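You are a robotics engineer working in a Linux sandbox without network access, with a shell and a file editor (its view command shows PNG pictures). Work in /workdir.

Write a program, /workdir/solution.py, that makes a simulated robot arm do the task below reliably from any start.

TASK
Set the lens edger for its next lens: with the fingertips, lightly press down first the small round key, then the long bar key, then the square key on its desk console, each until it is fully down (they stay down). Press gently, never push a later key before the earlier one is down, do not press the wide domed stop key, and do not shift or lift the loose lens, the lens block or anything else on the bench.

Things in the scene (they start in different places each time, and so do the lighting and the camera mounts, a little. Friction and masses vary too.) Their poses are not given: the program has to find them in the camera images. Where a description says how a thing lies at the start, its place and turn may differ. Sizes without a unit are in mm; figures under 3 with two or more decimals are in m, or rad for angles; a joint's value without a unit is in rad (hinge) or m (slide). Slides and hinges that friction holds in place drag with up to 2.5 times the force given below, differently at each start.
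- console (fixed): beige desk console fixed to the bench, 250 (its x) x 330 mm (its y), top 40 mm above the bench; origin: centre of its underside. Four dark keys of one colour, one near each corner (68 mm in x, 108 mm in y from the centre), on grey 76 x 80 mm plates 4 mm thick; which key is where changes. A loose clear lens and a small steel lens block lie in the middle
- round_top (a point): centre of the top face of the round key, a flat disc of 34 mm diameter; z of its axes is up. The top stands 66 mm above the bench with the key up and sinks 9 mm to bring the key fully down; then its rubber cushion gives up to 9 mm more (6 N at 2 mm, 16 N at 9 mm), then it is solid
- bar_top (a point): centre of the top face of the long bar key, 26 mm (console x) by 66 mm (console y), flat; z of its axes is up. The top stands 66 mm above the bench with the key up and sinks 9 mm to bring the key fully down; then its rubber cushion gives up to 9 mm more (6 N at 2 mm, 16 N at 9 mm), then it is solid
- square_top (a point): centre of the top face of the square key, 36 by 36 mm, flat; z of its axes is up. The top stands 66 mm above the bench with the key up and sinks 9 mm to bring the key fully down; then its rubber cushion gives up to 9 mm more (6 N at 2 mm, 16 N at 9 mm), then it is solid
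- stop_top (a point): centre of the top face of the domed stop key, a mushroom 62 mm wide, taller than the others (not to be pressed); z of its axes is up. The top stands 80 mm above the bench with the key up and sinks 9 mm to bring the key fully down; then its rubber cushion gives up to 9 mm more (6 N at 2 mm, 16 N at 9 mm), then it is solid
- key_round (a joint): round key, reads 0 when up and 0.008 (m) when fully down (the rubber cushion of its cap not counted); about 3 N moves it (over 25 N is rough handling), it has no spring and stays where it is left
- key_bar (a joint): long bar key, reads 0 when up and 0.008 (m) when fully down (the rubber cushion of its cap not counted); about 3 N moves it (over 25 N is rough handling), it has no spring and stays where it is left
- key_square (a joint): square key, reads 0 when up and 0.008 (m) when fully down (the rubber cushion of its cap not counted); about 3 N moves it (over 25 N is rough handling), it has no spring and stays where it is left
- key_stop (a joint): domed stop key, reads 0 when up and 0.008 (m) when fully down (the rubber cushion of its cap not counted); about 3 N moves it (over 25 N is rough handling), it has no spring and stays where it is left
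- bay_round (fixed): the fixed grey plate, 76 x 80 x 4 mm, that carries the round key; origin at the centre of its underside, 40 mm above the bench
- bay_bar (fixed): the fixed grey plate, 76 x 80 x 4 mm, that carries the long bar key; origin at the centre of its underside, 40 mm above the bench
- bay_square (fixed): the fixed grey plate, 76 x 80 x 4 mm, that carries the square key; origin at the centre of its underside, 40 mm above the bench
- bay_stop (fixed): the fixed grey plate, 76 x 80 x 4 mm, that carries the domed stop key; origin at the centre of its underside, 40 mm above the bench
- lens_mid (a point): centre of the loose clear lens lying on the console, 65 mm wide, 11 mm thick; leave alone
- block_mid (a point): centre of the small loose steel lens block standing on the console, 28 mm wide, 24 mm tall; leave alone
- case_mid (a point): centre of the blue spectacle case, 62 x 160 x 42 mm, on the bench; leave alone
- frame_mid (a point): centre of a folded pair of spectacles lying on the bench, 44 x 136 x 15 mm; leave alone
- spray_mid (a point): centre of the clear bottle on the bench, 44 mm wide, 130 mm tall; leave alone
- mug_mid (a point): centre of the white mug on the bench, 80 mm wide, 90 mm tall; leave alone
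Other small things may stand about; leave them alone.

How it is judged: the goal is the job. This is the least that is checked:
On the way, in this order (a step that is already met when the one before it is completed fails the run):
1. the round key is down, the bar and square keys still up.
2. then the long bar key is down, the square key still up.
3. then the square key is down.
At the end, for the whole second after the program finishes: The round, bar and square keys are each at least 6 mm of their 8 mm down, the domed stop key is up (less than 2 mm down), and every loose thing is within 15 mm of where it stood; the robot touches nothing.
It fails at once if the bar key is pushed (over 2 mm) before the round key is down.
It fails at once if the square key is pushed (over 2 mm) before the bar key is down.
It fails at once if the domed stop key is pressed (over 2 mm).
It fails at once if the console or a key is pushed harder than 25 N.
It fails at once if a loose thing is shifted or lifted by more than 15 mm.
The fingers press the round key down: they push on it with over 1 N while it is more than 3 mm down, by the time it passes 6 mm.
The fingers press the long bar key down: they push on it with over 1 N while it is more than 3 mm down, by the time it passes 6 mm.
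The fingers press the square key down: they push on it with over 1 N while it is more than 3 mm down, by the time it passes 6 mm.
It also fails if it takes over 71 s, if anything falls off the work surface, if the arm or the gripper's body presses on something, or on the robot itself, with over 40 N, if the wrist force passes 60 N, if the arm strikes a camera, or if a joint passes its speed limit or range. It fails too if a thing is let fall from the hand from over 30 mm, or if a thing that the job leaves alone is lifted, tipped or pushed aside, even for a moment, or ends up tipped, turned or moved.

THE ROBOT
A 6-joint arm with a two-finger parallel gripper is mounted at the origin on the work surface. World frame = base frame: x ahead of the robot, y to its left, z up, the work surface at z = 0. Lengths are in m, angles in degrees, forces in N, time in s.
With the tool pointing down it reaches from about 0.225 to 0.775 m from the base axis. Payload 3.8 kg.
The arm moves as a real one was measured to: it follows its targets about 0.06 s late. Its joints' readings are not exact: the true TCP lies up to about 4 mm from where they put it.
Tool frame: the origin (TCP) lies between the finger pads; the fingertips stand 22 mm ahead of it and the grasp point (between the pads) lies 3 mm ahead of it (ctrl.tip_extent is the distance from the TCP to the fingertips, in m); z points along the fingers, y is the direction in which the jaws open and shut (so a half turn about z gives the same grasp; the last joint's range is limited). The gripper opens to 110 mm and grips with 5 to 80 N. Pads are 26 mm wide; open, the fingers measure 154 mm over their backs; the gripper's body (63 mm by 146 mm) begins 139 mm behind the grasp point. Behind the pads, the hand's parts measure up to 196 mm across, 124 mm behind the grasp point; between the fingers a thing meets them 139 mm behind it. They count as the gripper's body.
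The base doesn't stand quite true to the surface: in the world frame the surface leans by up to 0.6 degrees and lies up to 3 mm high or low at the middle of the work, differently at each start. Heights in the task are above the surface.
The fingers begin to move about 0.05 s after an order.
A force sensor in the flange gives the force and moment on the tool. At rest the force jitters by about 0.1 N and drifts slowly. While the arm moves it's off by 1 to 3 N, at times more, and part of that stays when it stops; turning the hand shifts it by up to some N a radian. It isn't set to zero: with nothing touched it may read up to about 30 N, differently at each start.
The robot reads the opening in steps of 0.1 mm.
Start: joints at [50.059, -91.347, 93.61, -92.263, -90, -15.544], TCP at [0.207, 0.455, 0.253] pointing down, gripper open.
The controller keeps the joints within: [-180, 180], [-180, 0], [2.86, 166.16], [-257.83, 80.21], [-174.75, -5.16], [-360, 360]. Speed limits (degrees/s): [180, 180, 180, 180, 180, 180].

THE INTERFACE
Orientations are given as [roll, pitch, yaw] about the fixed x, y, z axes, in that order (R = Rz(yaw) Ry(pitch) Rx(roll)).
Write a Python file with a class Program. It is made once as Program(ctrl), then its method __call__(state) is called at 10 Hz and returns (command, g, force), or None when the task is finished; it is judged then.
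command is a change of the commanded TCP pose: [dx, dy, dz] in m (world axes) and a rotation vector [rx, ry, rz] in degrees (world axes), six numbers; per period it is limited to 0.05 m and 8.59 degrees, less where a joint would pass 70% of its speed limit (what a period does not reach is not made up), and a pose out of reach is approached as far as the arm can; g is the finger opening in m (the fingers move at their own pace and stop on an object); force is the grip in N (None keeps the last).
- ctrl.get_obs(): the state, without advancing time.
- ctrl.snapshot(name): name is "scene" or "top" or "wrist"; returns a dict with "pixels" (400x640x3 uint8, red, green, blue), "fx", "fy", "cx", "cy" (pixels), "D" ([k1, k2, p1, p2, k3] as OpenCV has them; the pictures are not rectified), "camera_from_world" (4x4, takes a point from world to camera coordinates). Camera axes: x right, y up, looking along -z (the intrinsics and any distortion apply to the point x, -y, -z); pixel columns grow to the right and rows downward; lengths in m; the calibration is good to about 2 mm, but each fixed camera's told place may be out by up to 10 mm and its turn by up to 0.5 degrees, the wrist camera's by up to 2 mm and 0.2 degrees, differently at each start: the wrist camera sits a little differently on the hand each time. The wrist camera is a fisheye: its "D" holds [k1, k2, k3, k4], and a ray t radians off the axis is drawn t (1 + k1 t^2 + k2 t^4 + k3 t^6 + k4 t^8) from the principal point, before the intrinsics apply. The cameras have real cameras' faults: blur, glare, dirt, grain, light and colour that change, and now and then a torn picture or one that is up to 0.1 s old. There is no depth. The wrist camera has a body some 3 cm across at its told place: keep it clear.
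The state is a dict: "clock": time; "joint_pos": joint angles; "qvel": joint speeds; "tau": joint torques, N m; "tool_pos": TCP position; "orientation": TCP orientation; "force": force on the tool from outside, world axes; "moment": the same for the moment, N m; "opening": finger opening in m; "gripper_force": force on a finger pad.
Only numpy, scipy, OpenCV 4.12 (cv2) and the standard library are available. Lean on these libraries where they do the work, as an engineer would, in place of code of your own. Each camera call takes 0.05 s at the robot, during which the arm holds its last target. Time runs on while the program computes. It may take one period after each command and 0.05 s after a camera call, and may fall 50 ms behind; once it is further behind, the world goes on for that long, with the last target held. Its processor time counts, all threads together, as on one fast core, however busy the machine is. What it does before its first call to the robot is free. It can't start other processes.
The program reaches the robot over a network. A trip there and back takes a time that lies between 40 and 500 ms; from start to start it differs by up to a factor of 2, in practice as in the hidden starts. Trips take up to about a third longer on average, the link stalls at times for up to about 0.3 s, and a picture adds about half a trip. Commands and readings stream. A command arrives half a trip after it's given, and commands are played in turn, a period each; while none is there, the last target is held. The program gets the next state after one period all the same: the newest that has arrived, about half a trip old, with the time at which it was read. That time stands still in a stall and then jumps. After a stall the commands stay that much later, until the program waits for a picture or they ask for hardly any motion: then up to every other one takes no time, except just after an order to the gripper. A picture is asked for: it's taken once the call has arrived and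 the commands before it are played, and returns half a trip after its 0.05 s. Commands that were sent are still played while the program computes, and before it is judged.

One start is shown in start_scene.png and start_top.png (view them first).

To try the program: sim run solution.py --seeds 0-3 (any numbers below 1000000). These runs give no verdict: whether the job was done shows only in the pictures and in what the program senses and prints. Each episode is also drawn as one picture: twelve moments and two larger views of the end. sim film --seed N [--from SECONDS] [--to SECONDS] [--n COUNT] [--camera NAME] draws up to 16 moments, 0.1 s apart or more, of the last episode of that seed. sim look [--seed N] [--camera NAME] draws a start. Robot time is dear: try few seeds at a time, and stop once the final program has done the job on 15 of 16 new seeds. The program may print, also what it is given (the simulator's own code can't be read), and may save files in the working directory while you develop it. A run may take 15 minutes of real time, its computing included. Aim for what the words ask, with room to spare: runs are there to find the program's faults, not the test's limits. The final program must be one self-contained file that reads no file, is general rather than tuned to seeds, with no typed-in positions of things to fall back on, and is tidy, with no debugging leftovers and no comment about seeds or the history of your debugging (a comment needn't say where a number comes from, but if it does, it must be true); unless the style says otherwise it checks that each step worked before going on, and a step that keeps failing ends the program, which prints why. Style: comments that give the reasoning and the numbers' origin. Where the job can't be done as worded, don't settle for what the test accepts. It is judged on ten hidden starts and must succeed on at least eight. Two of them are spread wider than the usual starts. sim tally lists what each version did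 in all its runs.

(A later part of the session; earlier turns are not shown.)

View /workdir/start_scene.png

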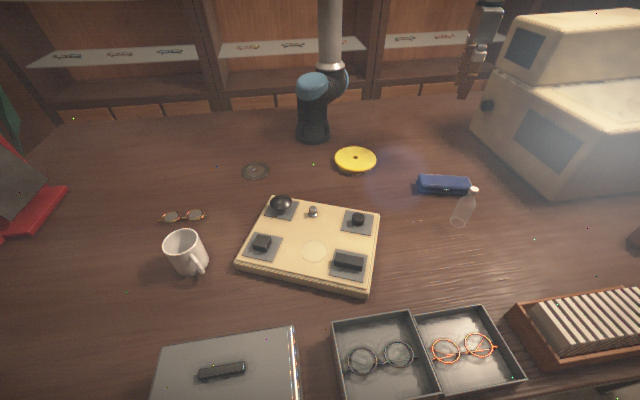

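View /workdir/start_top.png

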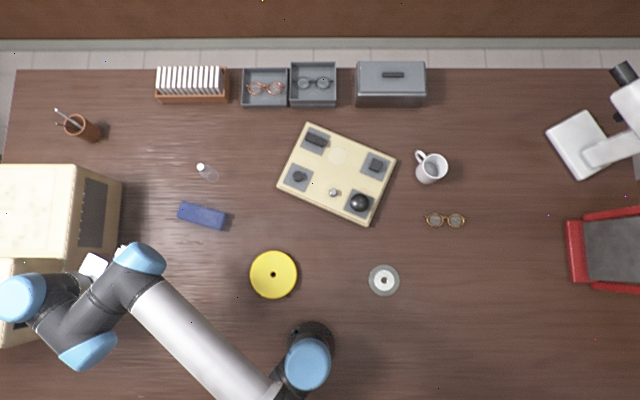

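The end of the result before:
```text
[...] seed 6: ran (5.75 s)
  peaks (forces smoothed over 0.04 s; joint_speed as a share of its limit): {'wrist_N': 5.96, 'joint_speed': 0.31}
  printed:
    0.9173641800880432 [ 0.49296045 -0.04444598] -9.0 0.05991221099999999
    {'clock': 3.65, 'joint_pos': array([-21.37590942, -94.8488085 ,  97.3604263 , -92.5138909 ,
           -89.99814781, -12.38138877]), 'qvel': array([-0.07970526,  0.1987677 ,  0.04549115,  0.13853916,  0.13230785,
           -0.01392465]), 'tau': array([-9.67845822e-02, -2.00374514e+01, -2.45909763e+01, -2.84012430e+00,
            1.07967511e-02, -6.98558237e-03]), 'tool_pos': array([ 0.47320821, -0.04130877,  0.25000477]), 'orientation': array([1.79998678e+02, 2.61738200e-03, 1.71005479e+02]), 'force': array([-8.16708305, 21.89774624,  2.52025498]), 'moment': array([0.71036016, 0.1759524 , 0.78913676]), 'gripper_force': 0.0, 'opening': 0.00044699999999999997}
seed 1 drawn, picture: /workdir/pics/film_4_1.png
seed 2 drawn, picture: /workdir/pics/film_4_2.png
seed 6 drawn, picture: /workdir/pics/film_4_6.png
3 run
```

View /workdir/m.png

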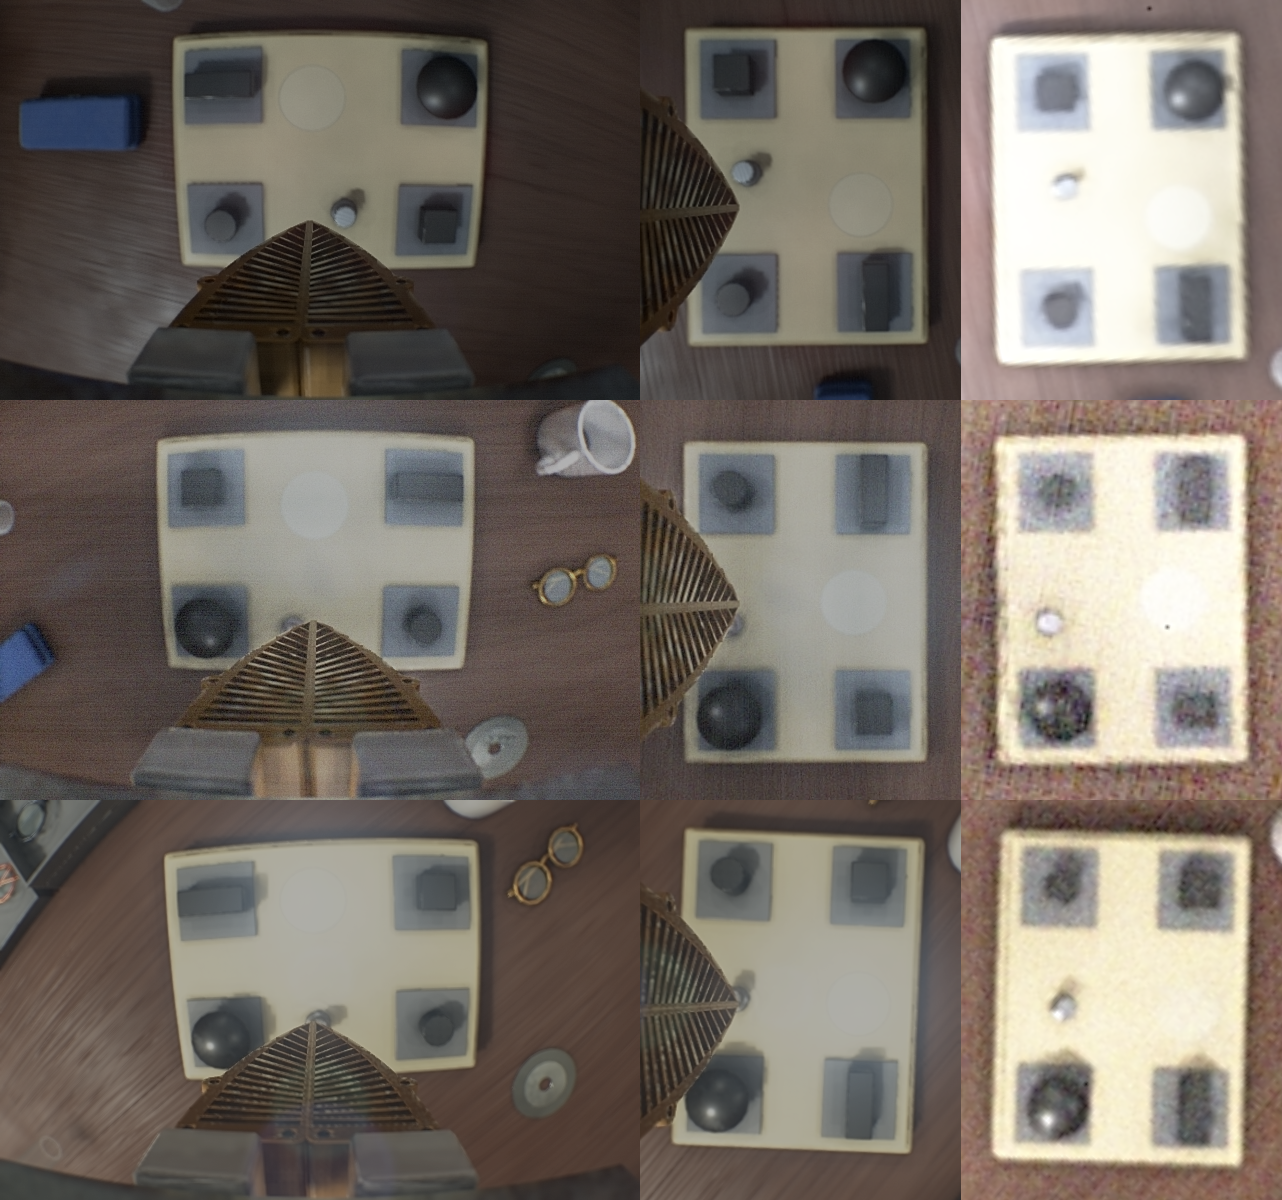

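```bash
cd /workdir; cat > solution.py <<'E'
"""Press the round, the bar and the square key of the lens edger's console, in that order.

1. A fixed camera finds the console roughly, and the wrist camera refines its pose.
2. The wrist camera looks closely at each of the four bays; the keys' outlines tell
   which key is which, and where its centre is.
3. The shut fingertips press each key under force control, then touch it once more to
   check that it has stayed down.

Units are m, N, s and rad. Sizes marked "given" come from the task description.
"""
from itertools import permutations

import cv2
import numpy as np
from scipy.spatial.transform import Rotation

PERIOD = 0.1

# The console (all given).
CONSOLE_SIZE = np.array([0.250, 0.330])
PLATE_SIZE = (0.076, 0.080)
PLATE_Z = 0.044
BAYS = np.array([[1, 1], [-1, 1], [-1, -1], [1, -1]]) * [0.068, 0.108]
KEY_Z = 0.066
PRESS_ORDER = ("round", "bar", "square")

# Fingertip heights. The overview is 100 mm over the tallest thing, the 130 mm bottle.
# Hovering is only done over the console, 35 mm above the 80 mm stop key.
OVERVIEW_Z = 0.230
HOVER_Z = 0.115
# A key top's height is unsure by 3 mm (bench) + 3 mm (0.6 degrees of lean over 0.3 m)
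# + 4 mm (arm); 2 mm are added to spare.
HEIGHT_DOUBT = 0.012

# The shut fingers hide what lies behind the point under them, so the hand stands back
# by this much from what it looks at.
OVERVIEW_BACK = 0.060
CLOSE_BACK = 0.025

MIN_CONSOLE_MATCH = 0.6
MIN_OUTLINE_MATCH = 0.3
MIN_LAYOUT_LEAD = 0.2

TOUCH_FORCE = 1.5
PRESS_FORCE = 11.0
GRIP_FORCE = 20.0


class StepFailed(Exception):
    """A step did not work, so the program must not go on."""


# ------------------------------------------------------------------------- vision

def rot2(angle):
    c, s = np.cos(angle), np.sin(angle)
    return np.array([[c, -s], [s, c]])


def plan_view(shot, centre, yaw, z, half_size, res):
    """Grey picture of the level plane at height z, `res` m per pixel, about `centre`.

    Columns run along x and rows along y of a frame turned by `yaw`.
    """
    half = np.round(np.broadcast_to(half_size, 2) / res).astype(int)
    world_from_pixel = np.zeros((4, 3))
    world_from_pixel[:2, :2] = rot2(yaw) * res
    world_from_pixel[:, 2] = [*(centre - rot2(yaw) @ (half * res)), z, 1]
    ray_from_pixel = (np.diag([1.0, -1.0, -1.0]) @ np.asarray(shot["camera_from_world"])[:3]
                      @ world_from_pixel)
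    intrinsics = np.array([[shot["fx"], 0, shot["cx"]], [0, shot["fy"], shot["cy"]], [0, 0, 1]])
    distortion = np.asarray(shot["D"], float)
    lens = cv2.fisheye if len(distortion) == 4 else cv2
    maps = lens.initUndistortRectifyMap(intrinsics, distortion, np.linalg.inv(ray_from_pixel),
                                        np.eye(3), (2 * half + 1).tolist(), cv2.CV_32FC1)
    grey = cv2.cvtColor(shot["pixels"], cv2.COLOR_RGB2GRAY).astype(np.float32)
    return cv2.remap(grey, *maps, cv2.INTER_LINEAR, borderMode=cv2.BORDER_REPLICATE)


def peak(scores, res):
    """The best of a map of scores, and its offset (m) from the middle of the map."""
    _, best, _, where = cv2.minMaxLoc(scores)
    return best, (np.array(where) - (np.array(scores.shape[::-1]) - 1) / 2) * res


def console_template(res):
    """The console from above: light top, grey plates, dark keys and 20 mm of dark bench.

    The shades are rough, as normalised correlation ignores brightness and contrast.
    """
    half = np.round((CONSOLE_SIZE / 2 + 0.020) / res).astype(int)
    x, y = np.meshgrid(*(np.arange(-n, n + 1) * res for n in half))

    def box(centre, size):
        return (np.clip((size[0] / 2 - abs(x - centre[0])) / res + 0.5, 0, 1)
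                * np.clip((size[1] / 2 - abs(y - centre[1])) / res + 0.5, 0, 1))

    shade = 0.45 + 0.55 * box((0, 0), CONSOLE_SIZE)
    for bay in BAYS:
        shade -= 0.4 * box(bay, PLATE_SIZE) + 0.2 * box(bay, (0.040, 0.040))
    return shade.astype(np.float32)


def match_console(shot, centre, yaws, half_size, res):
    """(correlation, centre, yaw) of the best fit of the console in a window."""
    template = console_template(res)
    fits = []
    for yaw in yaws:
        view = plan_view(shot, centre, yaw, PLATE_Z, half_size, res)
        score, offset = peak(cv2.matchTemplate(view, template, cv2.TM_CCOEFF_NORMED), res)
        fits.append((score, centre + rot2(yaw) @ offset, yaw))
    return max(fits, key=lambda fit: fit[0])


def circle_outline(diameter):
    """Points on a circle and their normals."""
    angles = np.linspace(0, 2 * np.pi, 64, endpoint=False)
    normals = np.c_[np.cos(angles), np.sin(angles)]
    return normals * diameter / 2, normals


def box_outline(size_x, size_y):
    """Points on a rectangle's sides, short of the blurred corners, and their normals."""
    normals = np.repeat([[1.0, 0.0], [0.0, 1.0], [-1.0, 0.0], [0.0, -1.0]], 16, axis=0)
    along = np.tile(np.linspace(-0.9, 0.9, 16), 4)[:, None]
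    return (normals + along * normals[:, ::-1]) * [size_x / 2, size_y / 2], normals


# The keys from above (given).
OUTLINES = {"round": circle_outline(0.034), "bar": box_outline(0.026, 0.066),
            "square": box_outline(0.036, 0.036), "stop": circle_outline(0.062)}


def match_keys(shots, centre, yaw):
    """{key name: (score up to 1, centre)} for the bay at `centre`.

    A key is hardly darker than its own shadow, so edges are matched rather than areas:
    a point of an outline scores where the picture has an edge that runs its way.
    """
    res = 0.0005    # a little finer than the wrist camera's 0.65 mm per pixel when hovering
    search = 14     # pixels: 7 mm, for the arm's 4 mm and the camera's 2 mm of error
    # The median lessens the grain and outvotes a torn picture.
    view = np.median([plan_view(s, centre, yaw, KEY_Z, 0.050, res) for s in shots], axis=0)
    grad_y, grad_x = np.gradient(cv2.GaussianBlur(view, (0, 0), 1.8))
    # Most pixels lie on flat faces, so the median gradient is the noise; all edges well
    # above it count alike.
    power = grad_x ** 2 + grad_y ** 2
    power += 2 * np.median(power) + 1e-6
    # The edge direction as a doubled angle: either side of an edge may be the darker.
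    cos2, sin2 = (grad_x ** 2 - grad_y ** 2) / power, 2 * grad_x * grad_y / power
    window = (2 * search + 1,) * 2
    fits = {}
    for name, (points, normals) in OUTLINES.items():
        scores = np.mean([(nx * nx - ny * ny) * cv2.getRectSubPix(cos2, window, tuple(pixel))
                          + 2 * nx * ny * cv2.getRectSubPix(sin2, window, tuple(pixel))
                          for pixel, (nx, ny) in zip(points / res + len(view) // 2, normals)],
                         axis=0)
        score, offset = peak(scores, res)
        fits[name] = (score, centre + rot2(yaw) @ offset)
    return fits


def assign_keys(bay_fits):
    """{key name: centre} if one layout, each key in a bay of its own, is clear; else None."""
    def scores(layout):
        return [fits[name][0] for fits, name in zip(bay_fits, layout)]

    best, second = sorted(permutations(OUTLINES), key=lambda layout: -sum(scores(layout)))[:2]
    weakest = min(score for score, name in zip(scores(best), best) if name in PRESS_ORDER)
    if weakest < MIN_OUTLINE_MATCH or sum(scores(best)) - sum(scores(second)) < MIN_LAYOUT_LEAD:
        return None
    return {name: fits[name][1] for fits, name in zip(bay_fits, best)}


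# ------------------------------------------------------------------------ program

class Program:
    """The steps are generators that yield one command per period."""

    def __init__(self, ctrl):
        self.ctrl = ctrl
        self.state = None
        self.opening = 0.0
        self.steps = self.run()

    def __call__(self, state):
        self.state = state
        try:
            return next(self.steps), self.opening, GRIP_FORCE
        except StopIteration:
            return None

    def run(self):
        try:
            centre, yaw = yield from self.find_console()
            keys = yield from self.find_keys(centre, yaw)
            for name in PRESS_ORDER:
                yield from self.press(name, keys[name], yaw)
            print("Done: the round, bar and square keys are down.")
        except StepFailed as why:
            print(f"Stopped: {why}.")
        yield from self.move([*self.tip[:2], max(self.tip[2], HOVER_Z)])

    # Motion

    @property
    def tip(self):
        """The fingertips' position; the tool always points down."""
        return np.asarray(self.state["tool_pos"]) - [0, 0, self.ctrl.tip_extent]

    def move(self, tip, yaw=None, speed=0.2):
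        """Take the fingertips along a line to `tip` and wait until they rest there."""
        shift, turn = tip - self.tip, np.zeros(3)
        if yaw is not None:
            now = Rotation.from_euler("xyz", self.state["orientation"], degrees=True)
            goal = Rotation.from_euler("xyz", [np.pi, 0, yaw + np.pi])
            turn = (goal * now.inv()).as_rotvec(degrees=True)
        seconds = max(np.linalg.norm(shift) / speed, np.linalg.norm(turn) / 45, 0.4)
        phase = np.linspace(0, np.pi, int(np.ceil(seconds / PERIOD)) + 1)
        for share in np.diff(-np.cos(phase) / 2):
            yield np.r_[shift, turn] * share
        for _ in range(25):
            if np.linalg.norm(tip - self.tip) < 0.001 and np.abs(self.state["qvel"]).max() < 1:
                return
            yield np.zeros(6)
        raise StepFailed(f"the arm did not reach {np.round(tip, 3)}")

    # Looking

    def find_console(self):
        for camera in ("top", "top", "scene", "scene"):
            score, centre, yaw = match_console(self.ctrl.snapshot(camera), np.array([0.5, 0.0]),
                                               np.radians(np.arange(-90, 90, 3)), 0.6, 0.005)
            if score > MIN_CONSOLE_MATCH:
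                break
        else:
            raise StepFailed("the fixed cameras do not show the console")
        yield from self.move([*(centre - rot2(yaw) @ [OVERVIEW_BACK, 0]), OVERVIEW_Z], yaw)
        yaws = yaw + np.radians(np.arange(-5, 5.1, 0.5))
        fits = [match_console(self.ctrl.snapshot("wrist"), centre, yaws,
                              CONSOLE_SIZE / 2 + 0.060, 0.0015) for _ in range(3)]
        score, centre, yaw = (np.median(values, axis=0) for values in zip(*fits))
        if score < MIN_CONSOLE_MATCH:
            raise StepFailed("the wrist camera does not show the console where it was expected")
        return centre, yaw

    def find_keys(self, centre, yaw):
        for back in (CLOSE_BACK, CLOSE_BACK + 0.015):
            bay_fits = []
            for bay in centre + BAYS @ rot2(yaw).T:
                yield from self.move([*(bay - rot2(yaw) @ [back, 0]), HOVER_Z], yaw)
                shots = [self.ctrl.snapshot("wrist") for _ in range(3)]
                bay_fits.append(match_keys(shots, bay, yaw))
            keys = assign_keys(bay_fits)
            if keys:
                return keys
        raise StepFailed("the keys cannot be told apart")

    # Pressing

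    def press(self, name, centre, yaw):
        yield from self.move([*centre, HOVER_Z], yaw)
        yield from self.move([*centre, KEY_Z + HEIGHT_DOUBT], speed=0.06)
        f=[]
        for _ in range(4):
            yield np.zeros(6)
            f.append(self.state["force"][2])
        zero=np.mean(f); z=self.tip[2]
        for _ in range(90):
            F=self.state["force"][2]-zero
            if F>10: break
            goal=self.tip[2]-min((11-F)/2000,.003)
            dz=np.clip(goal-z,-.0008,0); z+=dz
            yield np.array([0,0,dz,0,0,0])
        for _ in range(5): yield np.zeros(6)
        for _ in range(15): yield np.array([0,0,.0007,0,0,0])
        for _ in range(6): yield np.zeros(6)
        yield from self.move([*centre, HOVER_Z])
E
cat > devtail.py <<'E'

import pickle as _pk
_L=dict(tr=[],keys=[],con=[])
_mk,_mc=match_keys,match_console
def match_keys(shots,c,y):
    f=_mk(shots,c,y); _L['keys'].append((shots,c,y)); b=max(f,key=lambda k:f[k][0])
    print('  bay',b,{k:round(v[0],2) for k,v in f.items()},np.round(rot2(-y)@(f[b][1]-c)*1000,1)); return f
def match_console(*a):
    f=_mc(*a); _L['con'].append((a,f))
    if len(_L['con'])<3: print('  console',round(f[0],2),np.round(f[1],4),round(np.degrees(f[2]),1))
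    return f
_P=Program
class Program(_P):
    def __call__(s,st):
        r=super().__call__(st)
        _L['tr'].append(np.r_[st['clock'],s.tip,st['force'],r[0][2] if r else 0])
        if r is None:
            c=_L['con'][0][1][1]; n='/workdir/data/r_%d_%d.pk'%(c[0]*1000,c[1]*1000); print(' ',n); _pk.dump(_L,open(n,'wb'))
        return r
E
cat > plot.py <<'E'
import pickle,glob,sys,os,cv2,numpy as np
fs=sorted(glob.glob('data/r_*'),key=os.path.getmtime)[-int(sys.argv[1]):]
rows=[]
for f in fs:
    t=np.array(pickle.load(open(f,'rb'))['tr']); low=t[:,3]<.0795
    idx=np.flatnonzero(low); segs=np.split(idx,np.flatnonzero(np.diff(idx)>8)+1); row=[]
    for s in (segs+[[]]*3)[:3]:
        im=np.full((280,600,3),255,np.uint8)
        P=lambda z,F:(int((82-z*1000)*15),int(230-F*15))
        for F in range(-2,16,2): cv2.line(im,P(.082,F),P(.04,F),(220,)*3 if F else (0,0,0)); cv2.putText(im,str(F),P(.082,F),0,.4,(0,0,0))
        for z in range(45,81,5): cv2.line(im,P(z/1e3,-3),P(z/1e3,15),(220,)*3); cv2.putText(im,str(z),P(z/1e3,-3),0,.4,(0,0,0))
        if len(s):
            z0=t[s[3:6],6].mean()
            for a in s[:-1]:
                c=(0,0,255) if t[a+1,3]<t[a,3] else (255,0,0)
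                cv2.line(im,P(t[a,3],t[a,6]-z0),P(t[a+1,3],t[a+1,6]-z0),c); cv2.circle(im,P(t[a,3],t[a,6]-z0),2,c,-1)
            cv2.putText(im,f'{f} {t[s[0],0]:.1f}-{t[s[-1],0]:.1f}',(60,15),0,.45,(0,0,0))
        row.append(im)
    rows.append(np.hstack(row))
cv2.imwrite('m.png',np.vstack(rows))
E
cat solution.py devtail.py > dev.py; sim run dev.py --seeds 1,2,6; python3 plot.py 3
```

View /workdir/m.png

```text
seed 1: ran (43.72 s, 0.05 s of it while the program computed)
  peaks (forces smoothed over 0.04 s; joint_speed as a share of its limit): {'wrist_N': 11.08, 'joint_speed': 0.25}
  printed:
      console 0.84 [0.4626 0.1761] 12.0
      console 0.73 [0.4785 0.1655] 11.5
      bay bar {'round': 0.12, 'bar': 0.51, 'square': 0.26, 'stop': 0.32} [-0.5 -0.5]
      bay round {'round': 0.55, 'bar': 0.27, 'square': 0.27, 'stop': 0.36} [-3.   1.5]
      bay square {'round': 0.39, 'bar': 0.41, 'square': 0.51, 'stop': 0.43} [-4.  -0.5]
      bay stop {'round': 0.19, 'bar': 0.4, 'square': 0.13, 'stop': 0.71} [-4. -1.]
    Done: the round, bar and square keys are down.
      /workdir/data/r_462_176.pk
seed 2: ran (52.78 s, 0.12 s of it while the program computed)
  peaks (forces smoothed over 0.04 s; joint_speed as a share of its limit): {'wrist_N': 10.81, 'joint_speed': 0.26}
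  printed:
      console 0.91 [ 0.522  -0.1079] -39.0
      console 0.77 [ 0.5133 -0.1145] -36.5
      bay bar {'round': 0.22, 'bar': 0.53, 'square': 0.39, 'stop': 0.33} [-1. -3.]
      bay stop {'round': 0.16, 'bar': 0.42, 'square': 0.08, 'stop': 0.64} [-0.  2.]
      bay round {'round': 0.59, 'bar': 0.35, 'square': 0.34, 'stop': 0.33} [-1.5 -0. ]
      bay square {'round': 0.33, 'bar': 0.37, 'square': 0.46, 'stop': 0.37} [-2.  -1.5]
    Done: the round, bar and square keys are down.
      /workdir/data/r_522_-107.pk
seed 6: ran (45.23 s, 0.07 s of it while the program computed)
  peaks (forces smoothed over 0.04 s; joint_speed as a share of its limit): {'wrist_N': 11.03, 'joint_speed': 0.26}
  printed:
      console 0.92 [ 0.493  -0.0444] -9.0
      console 0.73 [ 0.5006 -0.0441] -9.0
      bay square {'round': 0.28, 'bar': 0.36, 'square': 0.51, 'stop': 0.29} [-1.   0.5]
      bay stop {'round': 0.26, 'bar': 0.35, 'square': 0.19, 'stop': 0.64} [-2.5  2. ]
      bay round {'round': 0.6, 'bar': 0.24, 'square': 0.36, 'stop': 0.34} [-5.  1.]
      bay bar {'round': 0.16, 'bar': 0.53, 'square': 0.21, 'stop': 0.35} [-3.5 -0.5]
    Done: the round, bar and square keys are down.
      /workdir/data/r_492_-44.pk
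seed 1 drawn, picture: /workdir/pics/film_7_1.png
seed 2 drawn, picture: /workdir/pics/film_7_2.png
seed 6 drawn, picture: /workdir/pics/film_7_6.png
3 run
```

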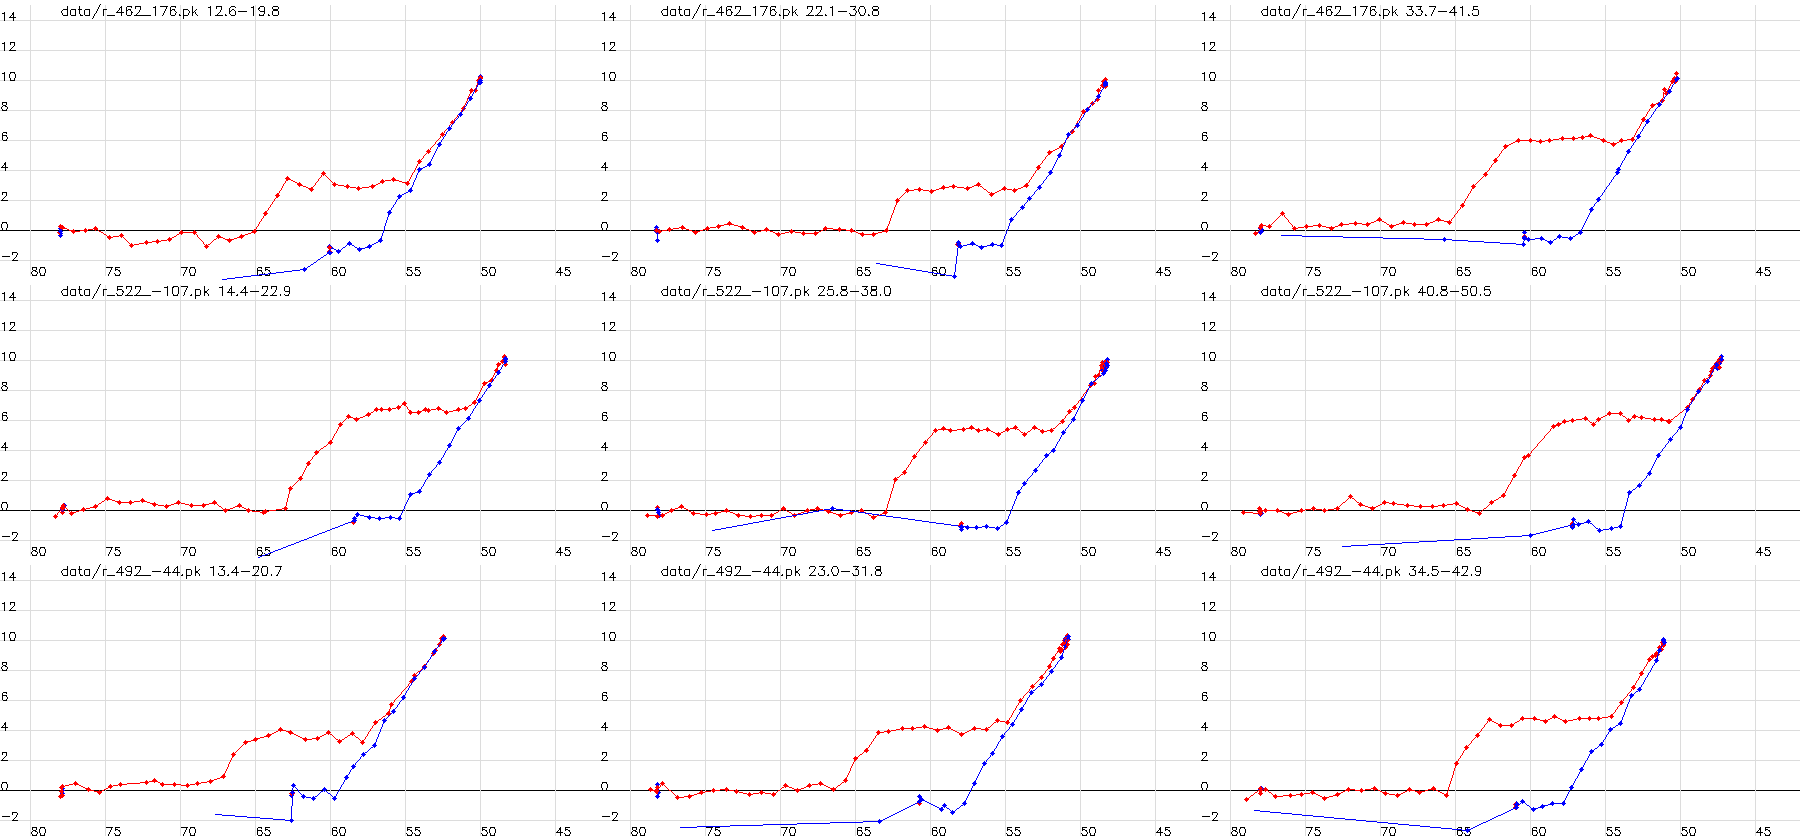

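```bash
cd /workdir; cat > keys.py <<'E'
import pickle,glob,sys,os,cv2,numpy as np
from solution import *
fs=sorted(glob.glob('data/r_*'),key=os.path.getmtime)[-int(sys.argv[1]):]
rows=[]
for f in fs:
    L=pickle.load(open(f,'rb')); row=[]; B=[]
    for shots,c,y in L['keys'][:4]:
        v=np.median([plan_view(s,c,y,KEY_Z,.05,.00033) for s in shots],0)
        v=cv2.cvtColor(cv2.normalize(v,None,0,255,cv2.NORM_MINMAX).astype(np.uint8),cv2.COLOR_GRAY2BGR)
        F=match_keys(shots,c,y); b=max(F,key=lambda k:F[k][0]); B.append(F)
        for p in OUTLINES[b][0][::2]+rot2(-y)@(F[b][1]-c): cv2.circle(v,tuple(np.round(p/.00033+len(v)//2).astype(int).tolist()),0,(0,0,255),-1)
        cv2.putText(v,' '.join(f'{k[:2]}{s[0]:.2f}' for k,s in F.items()),(3,12),0,.45,(255,0,0))
        row.append(v)
    S=sorted(-sum(F[n][0] for F,n in zip(B,l)) for l in permutations(OUTLINES)); print(f,round(S[1]-S[0],2),[round(max(s[0] for s in F.values()),2) for F in B])
    row.append(cv2.resize(shots[0]['pixels'],(488,305))[...,::-1])
    rows.append(np.hstack(row))
cv2.imwrite('k.png',np.vstack(rows))
E
python3 keys.py 3
```

View /workdir/k.png

View /workdir/pics/film_7_2.png

```text
data/r_462_176.pk 0.35 [0.51, 0.55, 0.51, 0.71]
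data/r_522_-107.pk 0.23 [0.53, 0.64, 0.59, 0.46]
data/r_492_-44.pk 0.46 [0.51, 0.64, 0.6, 0.53]
```

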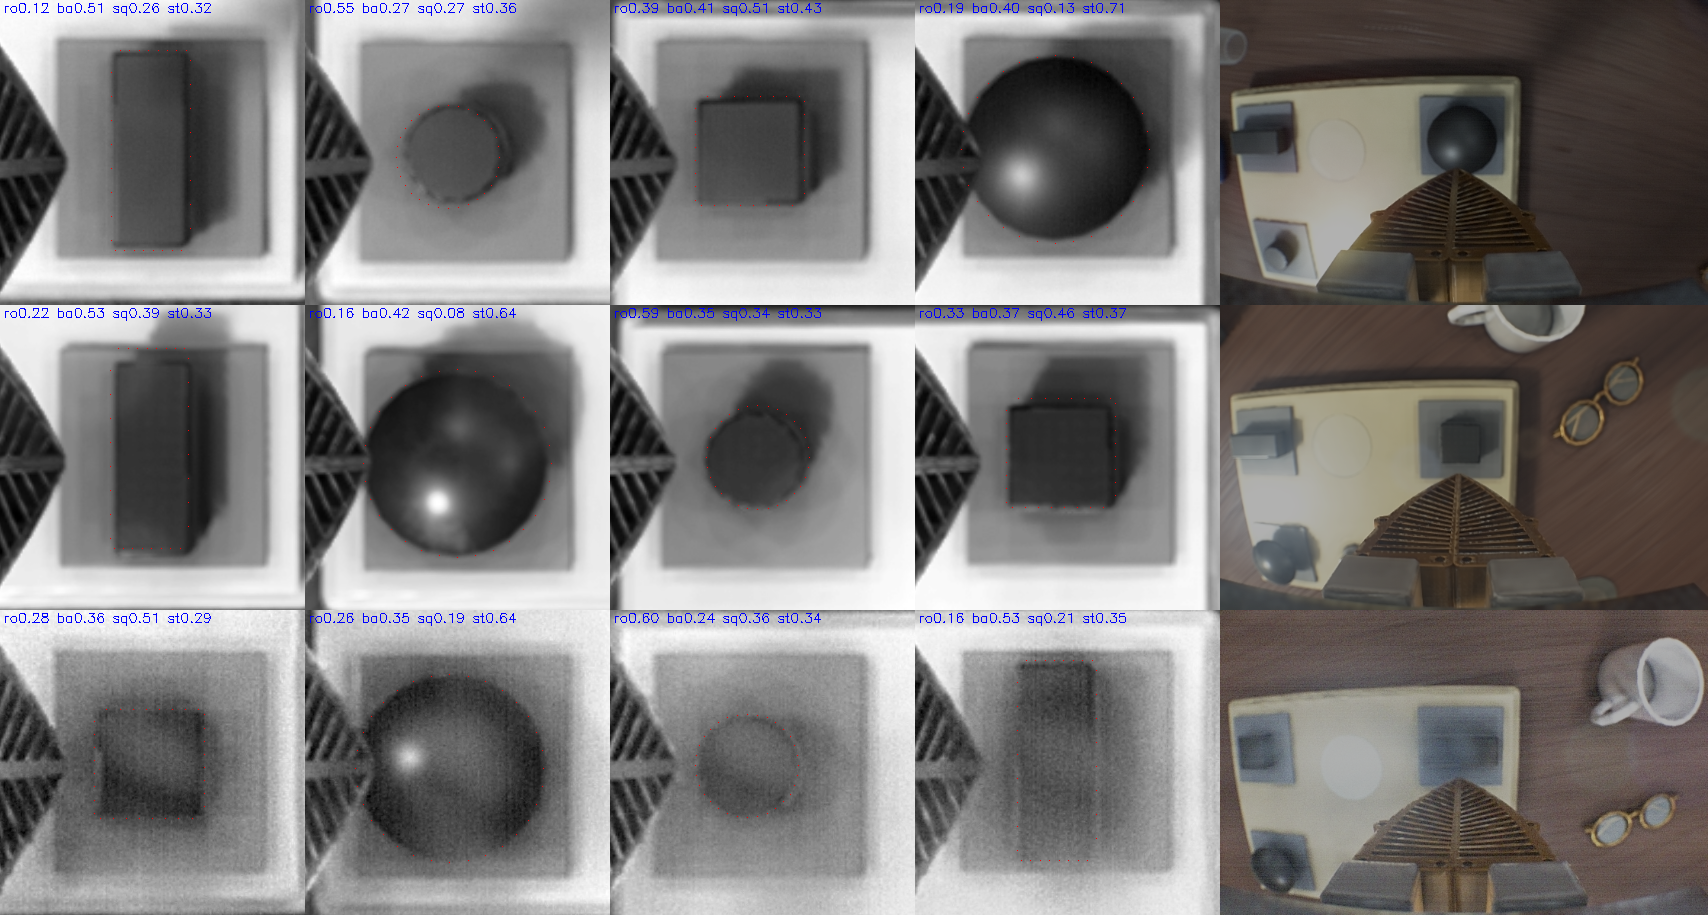

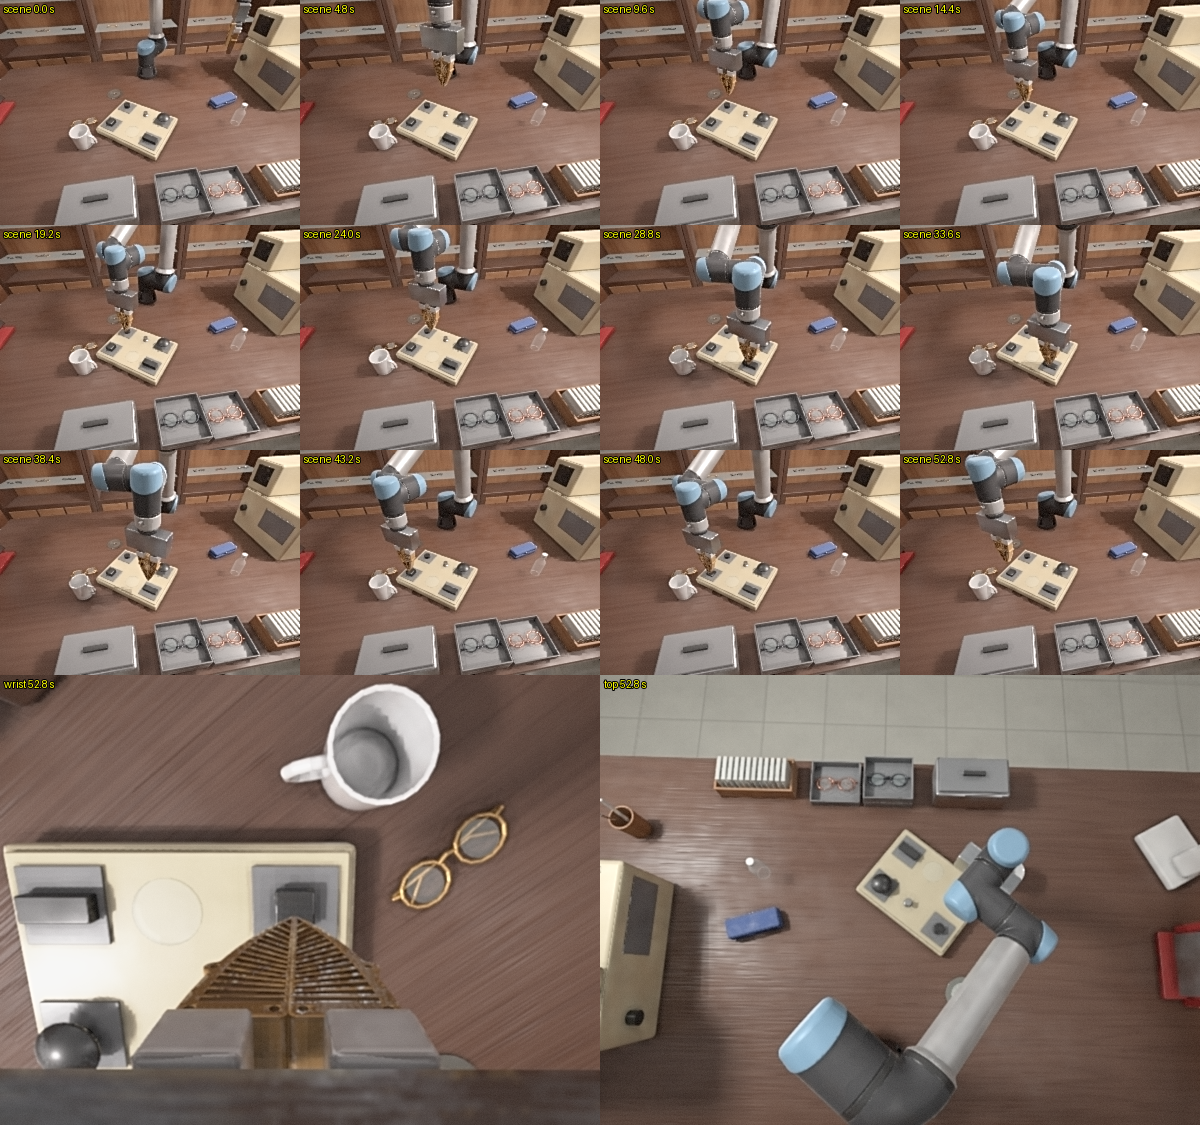

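```bash
cd /workdir; cat > exp.py <<'E'
import pickle,glob,itertools
from solution import *
D=[]
for f in sorted(glob.glob('data/r_*')):
    L=pickle.load(open(f,'rb')); ov=[a[0] for a,_ in L['con'][-3:]]
    V=lambda S,c,y:np.median([plan_view(s,c,y,KEY_Z,.05,.0005) for s in S],0)
    D.append([V(s,c,y) for s,c,y in L['keys']]); D.append([V(ov,c,y) for s,c,y in L['keys']])
def mk(view,sig,hp,c,p):
    v=cv2.GaussianBlur(view,(0,0),sig)
    gy,gx=np.gradient(v); P=gx**2+gy**2; n=c*np.median(P)+hp*cv2.GaussianBlur(P,(0,0),6)
    base=np.mean(np.cos(np.linspace(0,np.pi,100,endpoint=False))**(2*p)); out={}
    for k,(pts,N) in OUTLINES.items():
        s=0
        for px,(nx,ny) in zip(pts/.0005+100,N):
            a,b,m=(cv2.getRectSubPix(g,(29,29),tuple(px)) for g in(gx,gy,n)); q=a*a+b*b+1e-9
            s=s+q/(q+m)*(((a*nx+b*ny)**2/q)**p-base)
        out[k]=s.max()/64/(1-base)
    return out
for prm in itertools.product((1.2,1.8),(0,1),(2,6),(1,4,10)):
    r=[];w=[];ls=[]
    for vs in D:
        B=[mk(v,*prm) for v in vs]
        S=sorted((-sum(F[n] for F,n in zip(B,l)),l) for l in permutations(OUTLINES)); r.append(S[1][0]-S[0][0]); w.append(min(F[n] for F,n in zip(B,S[0][1]))); ls.append(S[0][1])
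    print(prm,np.round(r,2),np.round(w,2),ls[::2]==ls[1::2])
E
python3 exp.py; python3 -c "
import pickle
from solution import *
d=pickle.load(open('data/probe.pk','rb'))
for n in('top','scene'): print(match_console(d[n],np.array([.5,0]),np.radians(np.arange(-90,90,3)),.6,.005))
s=d['top'];s['pixels']=s['pixels'].copy();s['pixels'][155:255,200:320]=s['pixels'][140,260]
print('no console',match_console(s,np.array([.5,0]),np.radians(np.arange(-90,90,3)),.6,.005))"
```

```text
(1.2, 0, 2, 1) [0.49 0.45 0.45 0.43 0.28 0.36] [0.57 0.56 0.5  0.49 0.49 0.53] True
(1.2, 0, 2, 4) [0.36 0.31 0.31 0.4  0.15 0.22] [0.5  0.5  0.41 0.4  0.44 0.45] True
(1.2, 0, 2, 10) [0.23 0.22 0.23 0.33 0.06 0.15] [0.44 0.46 0.32 0.32 0.39 0.41] True
(1.2, 0, 6, 1) [0.34 0.29 0.29 0.33 0.15 0.3 ] [0.4  0.36 0.31 0.34 0.37 0.39] True
(1.2, 0, 6, 4) [0.26 0.19 0.22 0.31 0.06 0.2 ] [0.36 0.34 0.25 0.29 0.33 0.34] True
(1.2, 0, 6, 10) [0.19 0.13 0.18 0.26 0.02 0.14] [0.33 0.31 0.2  0.23 0.3  0.31] True
(1.2, 1, 2, 1) [0.34 0.28 0.28 0.33 0.17 0.3 ] [0.37 0.37 0.35 0.37 0.36 0.36] True
(1.2, 1, 2, 4) [0.26 0.19 0.2  0.3  0.09 0.22] [0.35 0.33 0.3  0.31 0.32 0.32] True
(1.2, 1, 2, 10) [0.2  0.14 0.16 0.24 0.05 0.18] [0.33 0.3  0.24 0.25 0.29 0.28] True
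(1.2, 1, 6, 1) [0.28 0.21 0.22 0.27 0.14 0.25] [0.3  0.28 0.26 0.28 0.3  0.31] True
(1.2, 1, 6, 4) [0.22 0.14 0.17 0.25 0.08 0.19] [0.29 0.25 0.21 0.24 0.27 0.28] True
(1.2, 1, 6, 10) [0.16 0.11 0.14 0.2  0.05 0.16] [0.27 0.24 0.17 0.19 0.24 0.25] True
(1.8, 0, 2, 1) [0.35 0.42 0.46 0.42 0.23 0.3 ] [0.51 0.52 0.51 0.52 0.46 0.5 ] True
(1.8, 0, 2, 4) [0.22 0.28 0.34 0.43 0.11 0.15] [0.44 0.46 0.43 0.44 0.39 0.44] True
(1.8, 0, 2, 10) [0.14 0.18 0.23 0.35 0.03 0.08] [0.39 0.42 0.34 0.37 0.35 0.39] True
(1.8, 0, 6, 1) [0.23 0.25 0.28 0.33 0.14 0.23] [0.34 0.34 0.31 0.36 0.34 0.34] True
(1.8, 0, 6, 4) [0.16 0.14 0.23 0.34 0.05 0.14] [0.31 0.31 0.26 0.31 0.3  0.3 ] True
(1.8, 0, 6, 10) [0.11 0.1  0.19 0.28 0.01 0.08] [0.26 0.29 0.21 0.26 0.27 0.27] True
(1.8, 1, 2, 1) [0.24 0.26 0.26 0.32 0.16 0.24] [0.32 0.34 0.34 0.39 0.35 0.33] True
(1.8, 1, 2, 4) [0.17 0.17 0.2  0.32 0.08 0.16] [0.31 0.3  0.29 0.33 0.31 0.29] True
(1.8, 1, 2, 10) [0.12 0.12 0.16 0.25 0.04 0.12] [0.28 0.28 0.25 0.27 0.27 0.27] True
(1.8, 1, 6, 1) [0.2  0.18 0.21 0.27 0.12 0.21] [0.26 0.26 0.26 0.29 0.28 0.27] True
(1.8, 1, 6, 4) [0.14 0.11 0.17 0.27 0.06 0.15] [0.25 0.24 0.21 0.25 0.25 0.24] True
(1.8, 1, 6, 10) [0.11 0.1  0.14 0.22 0.03 0.1 ] [0.21 0.22 0.17 0.21 0.22 0.22] True
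(0.8423808813095093, array([0.4625759 , 0.17606657]), np.float64(0.20943951023931956))
(0.7465381622314453, array([0.48733664, 0.15577111]), np.float64(0.20943951023931956))
no console (0.508396565914154, array([0.875, 0.44 ]), np.float64(-1.5707963267948966))
```

```bash
cd /workdir; sed -i 's/def mk(view,sig,hp,c,p):/def mk(view,sig,c,p,scs):\n    R=[mk1(view,sig,0,c,p,s) for s in scs]; return {k:max(r[k] for r in R) for k in OUTLINES}\ndef mk1(view,sig,hp,c,p,sc):/; s/zip(pts\/.0005/zip(sc*pts\/.0005/; s/itertools.product(.*/itertools.product((.8,1.2),(.5,1,2),(1,3),((1,),(.94,),(.92,.96,1,1.04))):/' exp.py; python3 exp.py
```

```text
(0.8, 0.5, 1, (1,)) [0.65 0.61 0.48 0.43 0.42 0.53] [0.73 0.68 0.59 0.56 0.67 0.67] True
(0.8, 0.5, 1, (0.94,)) [0.63 0.62 0.26 0.27 0.57 0.49] [0.69 0.65 0.42 0.5  0.68 0.59] True
(0.8, 0.5, 1, (0.92, 0.96, 1, 1.04)) [0.66 0.58 0.45 0.41 0.54 0.59] [0.75 0.68 0.61 0.57 0.73 0.73] True
(0.8, 0.5, 3, (1,)) [0.59 0.45 0.32 0.41 0.35 0.39] [0.64 0.63 0.48 0.48 0.61 0.59] True
(0.8, 0.5, 3, (0.94,)) [0.69 0.46 0.25 0.25 0.54 0.32] [0.66 0.57 0.36 0.45 0.6  0.53] True
(0.8, 0.5, 3, (0.92, 0.96, 1, 1.04)) [0.73 0.51 0.37 0.34 0.49 0.46] [0.69 0.63 0.52 0.5  0.63 0.67] True
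(0.8, 1, 1, (1,)) [0.62 0.55 0.45 0.43 0.37 0.46] [0.66 0.63 0.52 0.51 0.6  0.61] True
(0.8, 1, 1, (0.94,)) [0.59 0.55 0.26 0.26 0.58 0.38] [0.64 0.58 0.38 0.46 0.64 0.51] True
(0.8, 1, 1, (0.92, 0.96, 1, 1.04)) [0.67 0.56 0.43 0.4  0.54 0.51] [0.71 0.63 0.54 0.52 0.67 0.66] True
(0.8, 1, 3, (1,)) [0.51 0.41 0.3  0.4  0.29 0.34] [0.58 0.58 0.43 0.44 0.55 0.54] True
(0.8, 1, 3, (0.94,)) [0.63 0.42 0.25 0.24 0.53 0.24] [0.62 0.52 0.33 0.41 0.56 0.46] True
(0.8, 1, 3, (0.92, 0.96, 1, 1.04)) [0.68 0.45 0.36 0.33 0.43 0.38] [0.65 0.58 0.47 0.46 0.59 0.6 ] True
(0.8, 2, 1, (1,)) [0.54 0.47 0.37 0.41 0.32 0.4 ] [0.58 0.57 0.43 0.45 0.52 0.53] True
(0.8, 2, 1, (0.94,)) [0.51 0.47 0.23 0.24 0.56 0.29] [0.57 0.52 0.33 0.41 0.59 0.45] True
(0.8, 2, 1, (0.92, 0.96, 1, 1.04)) [0.63 0.49 0.39 0.37 0.45 0.4 ] [0.64 0.57 0.45 0.45 0.61 0.57] True
(0.8, 2, 3, (1,)) [0.44 0.34 0.25 0.37 0.21 0.3 ] [0.54 0.52 0.36 0.38 0.48 0.48] True
(0.8, 2, 3, (0.94,)) [0.55 0.39 0.23 0.23 0.5  0.19] [0.55 0.47 0.29 0.36 0.52 0.41] True
(0.8, 2, 3, (0.92, 0.96, 1, 1.04)) [0.61 0.4  0.34 0.31 0.35 0.28] [0.59 0.53 0.38 0.39 0.55 0.52] True
(1.2, 0.5, 1, (1,)) [0.62 0.6  0.53 0.47 0.41 0.49] [0.73 0.67 0.68 0.62 0.64 0.65] True
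(1.2, 0.5, 1, (0.94,)) [0.66 0.63 0.33 0.33 0.53 0.46] [0.7  0.64 0.49 0.53 0.68 0.58] True
(1.2, 0.5, 1, (0.92, 0.96, 1, 1.04)) [0.66 0.6  0.5  0.46 0.57 0.58] [0.75 0.67 0.69 0.64 0.74 0.71] True
(1.2, 0.5, 3, (1,)) [0.56 0.49 0.45 0.44 0.32 0.35] [0.64 0.63 0.58 0.52 0.57 0.6 ] True
(1.2, 0.5, 3, (0.94,)) [0.72 0.45 0.28 0.3  0.51 0.29] [0.67 0.57 0.43 0.48 0.6  0.51] True
(1.2, 0.5, 3, (0.92, 0.96, 1, 1.04)) [0.72 0.5  0.45 0.42 0.48 0.42] [0.69 0.63 0.6  0.57 0.65 0.65] True
(1.2, 1, 1, (1,)) [0.58 0.55 0.52 0.46 0.34 0.42] [0.66 0.62 0.6  0.57 0.57 0.59] True
(1.2, 1, 1, (0.94,)) [0.6  0.54 0.29 0.31 0.52 0.35] [0.64 0.57 0.43 0.49 0.63 0.5 ] True
(1.2, 1, 1, (0.92, 0.96, 1, 1.04)) [0.66 0.58 0.49 0.45 0.51 0.48] [0.7  0.62 0.62 0.57 0.68 0.64] True
(1.2, 1, 3, (1,)) [0.48 0.42 0.41 0.44 0.26 0.29] [0.58 0.58 0.52 0.48 0.52 0.54] True
(1.2, 1, 3, (0.94,)) [0.66 0.41 0.27 0.3  0.51 0.22] [0.62 0.52 0.38 0.45 0.55 0.45] True
(1.2, 1, 3, (0.92, 0.96, 1, 1.04)) [0.64 0.44 0.44 0.4  0.41 0.33] [0.64 0.58 0.55 0.51 0.6  0.58] True
(1.2, 2, 1, (1,)) [0.49 0.45 0.45 0.43 0.28 0.36] [0.57 0.56 0.5  0.49 0.49 0.53] True
(1.2, 2, 1, (0.94,)) [0.51 0.46 0.26 0.29 0.5  0.27] [0.55 0.51 0.36 0.44 0.56 0.44] True
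(1.2, 2, 1, (0.92, 0.96, 1, 1.04)) [0.61 0.48 0.44 0.41 0.41 0.37] [0.63 0.56 0.52 0.49 0.62 0.55] True
(1.2, 2, 3, (1,)) [0.39 0.35 0.35 0.41 0.17 0.25] [0.51 0.51 0.43 0.43 0.45 0.47] True
(1.2, 2, 3, (0.94,)) [0.57 0.38 0.25 0.28 0.46 0.15] [0.53 0.47 0.33 0.4  0.5  0.4 ] True
(1.2, 2, 3, (0.92, 0.96, 1, 1.04)) [0.57 0.39 0.4  0.38 0.32 0.24] [0.57 0.52 0.47 0.44 0.55 0.5 ] True
```

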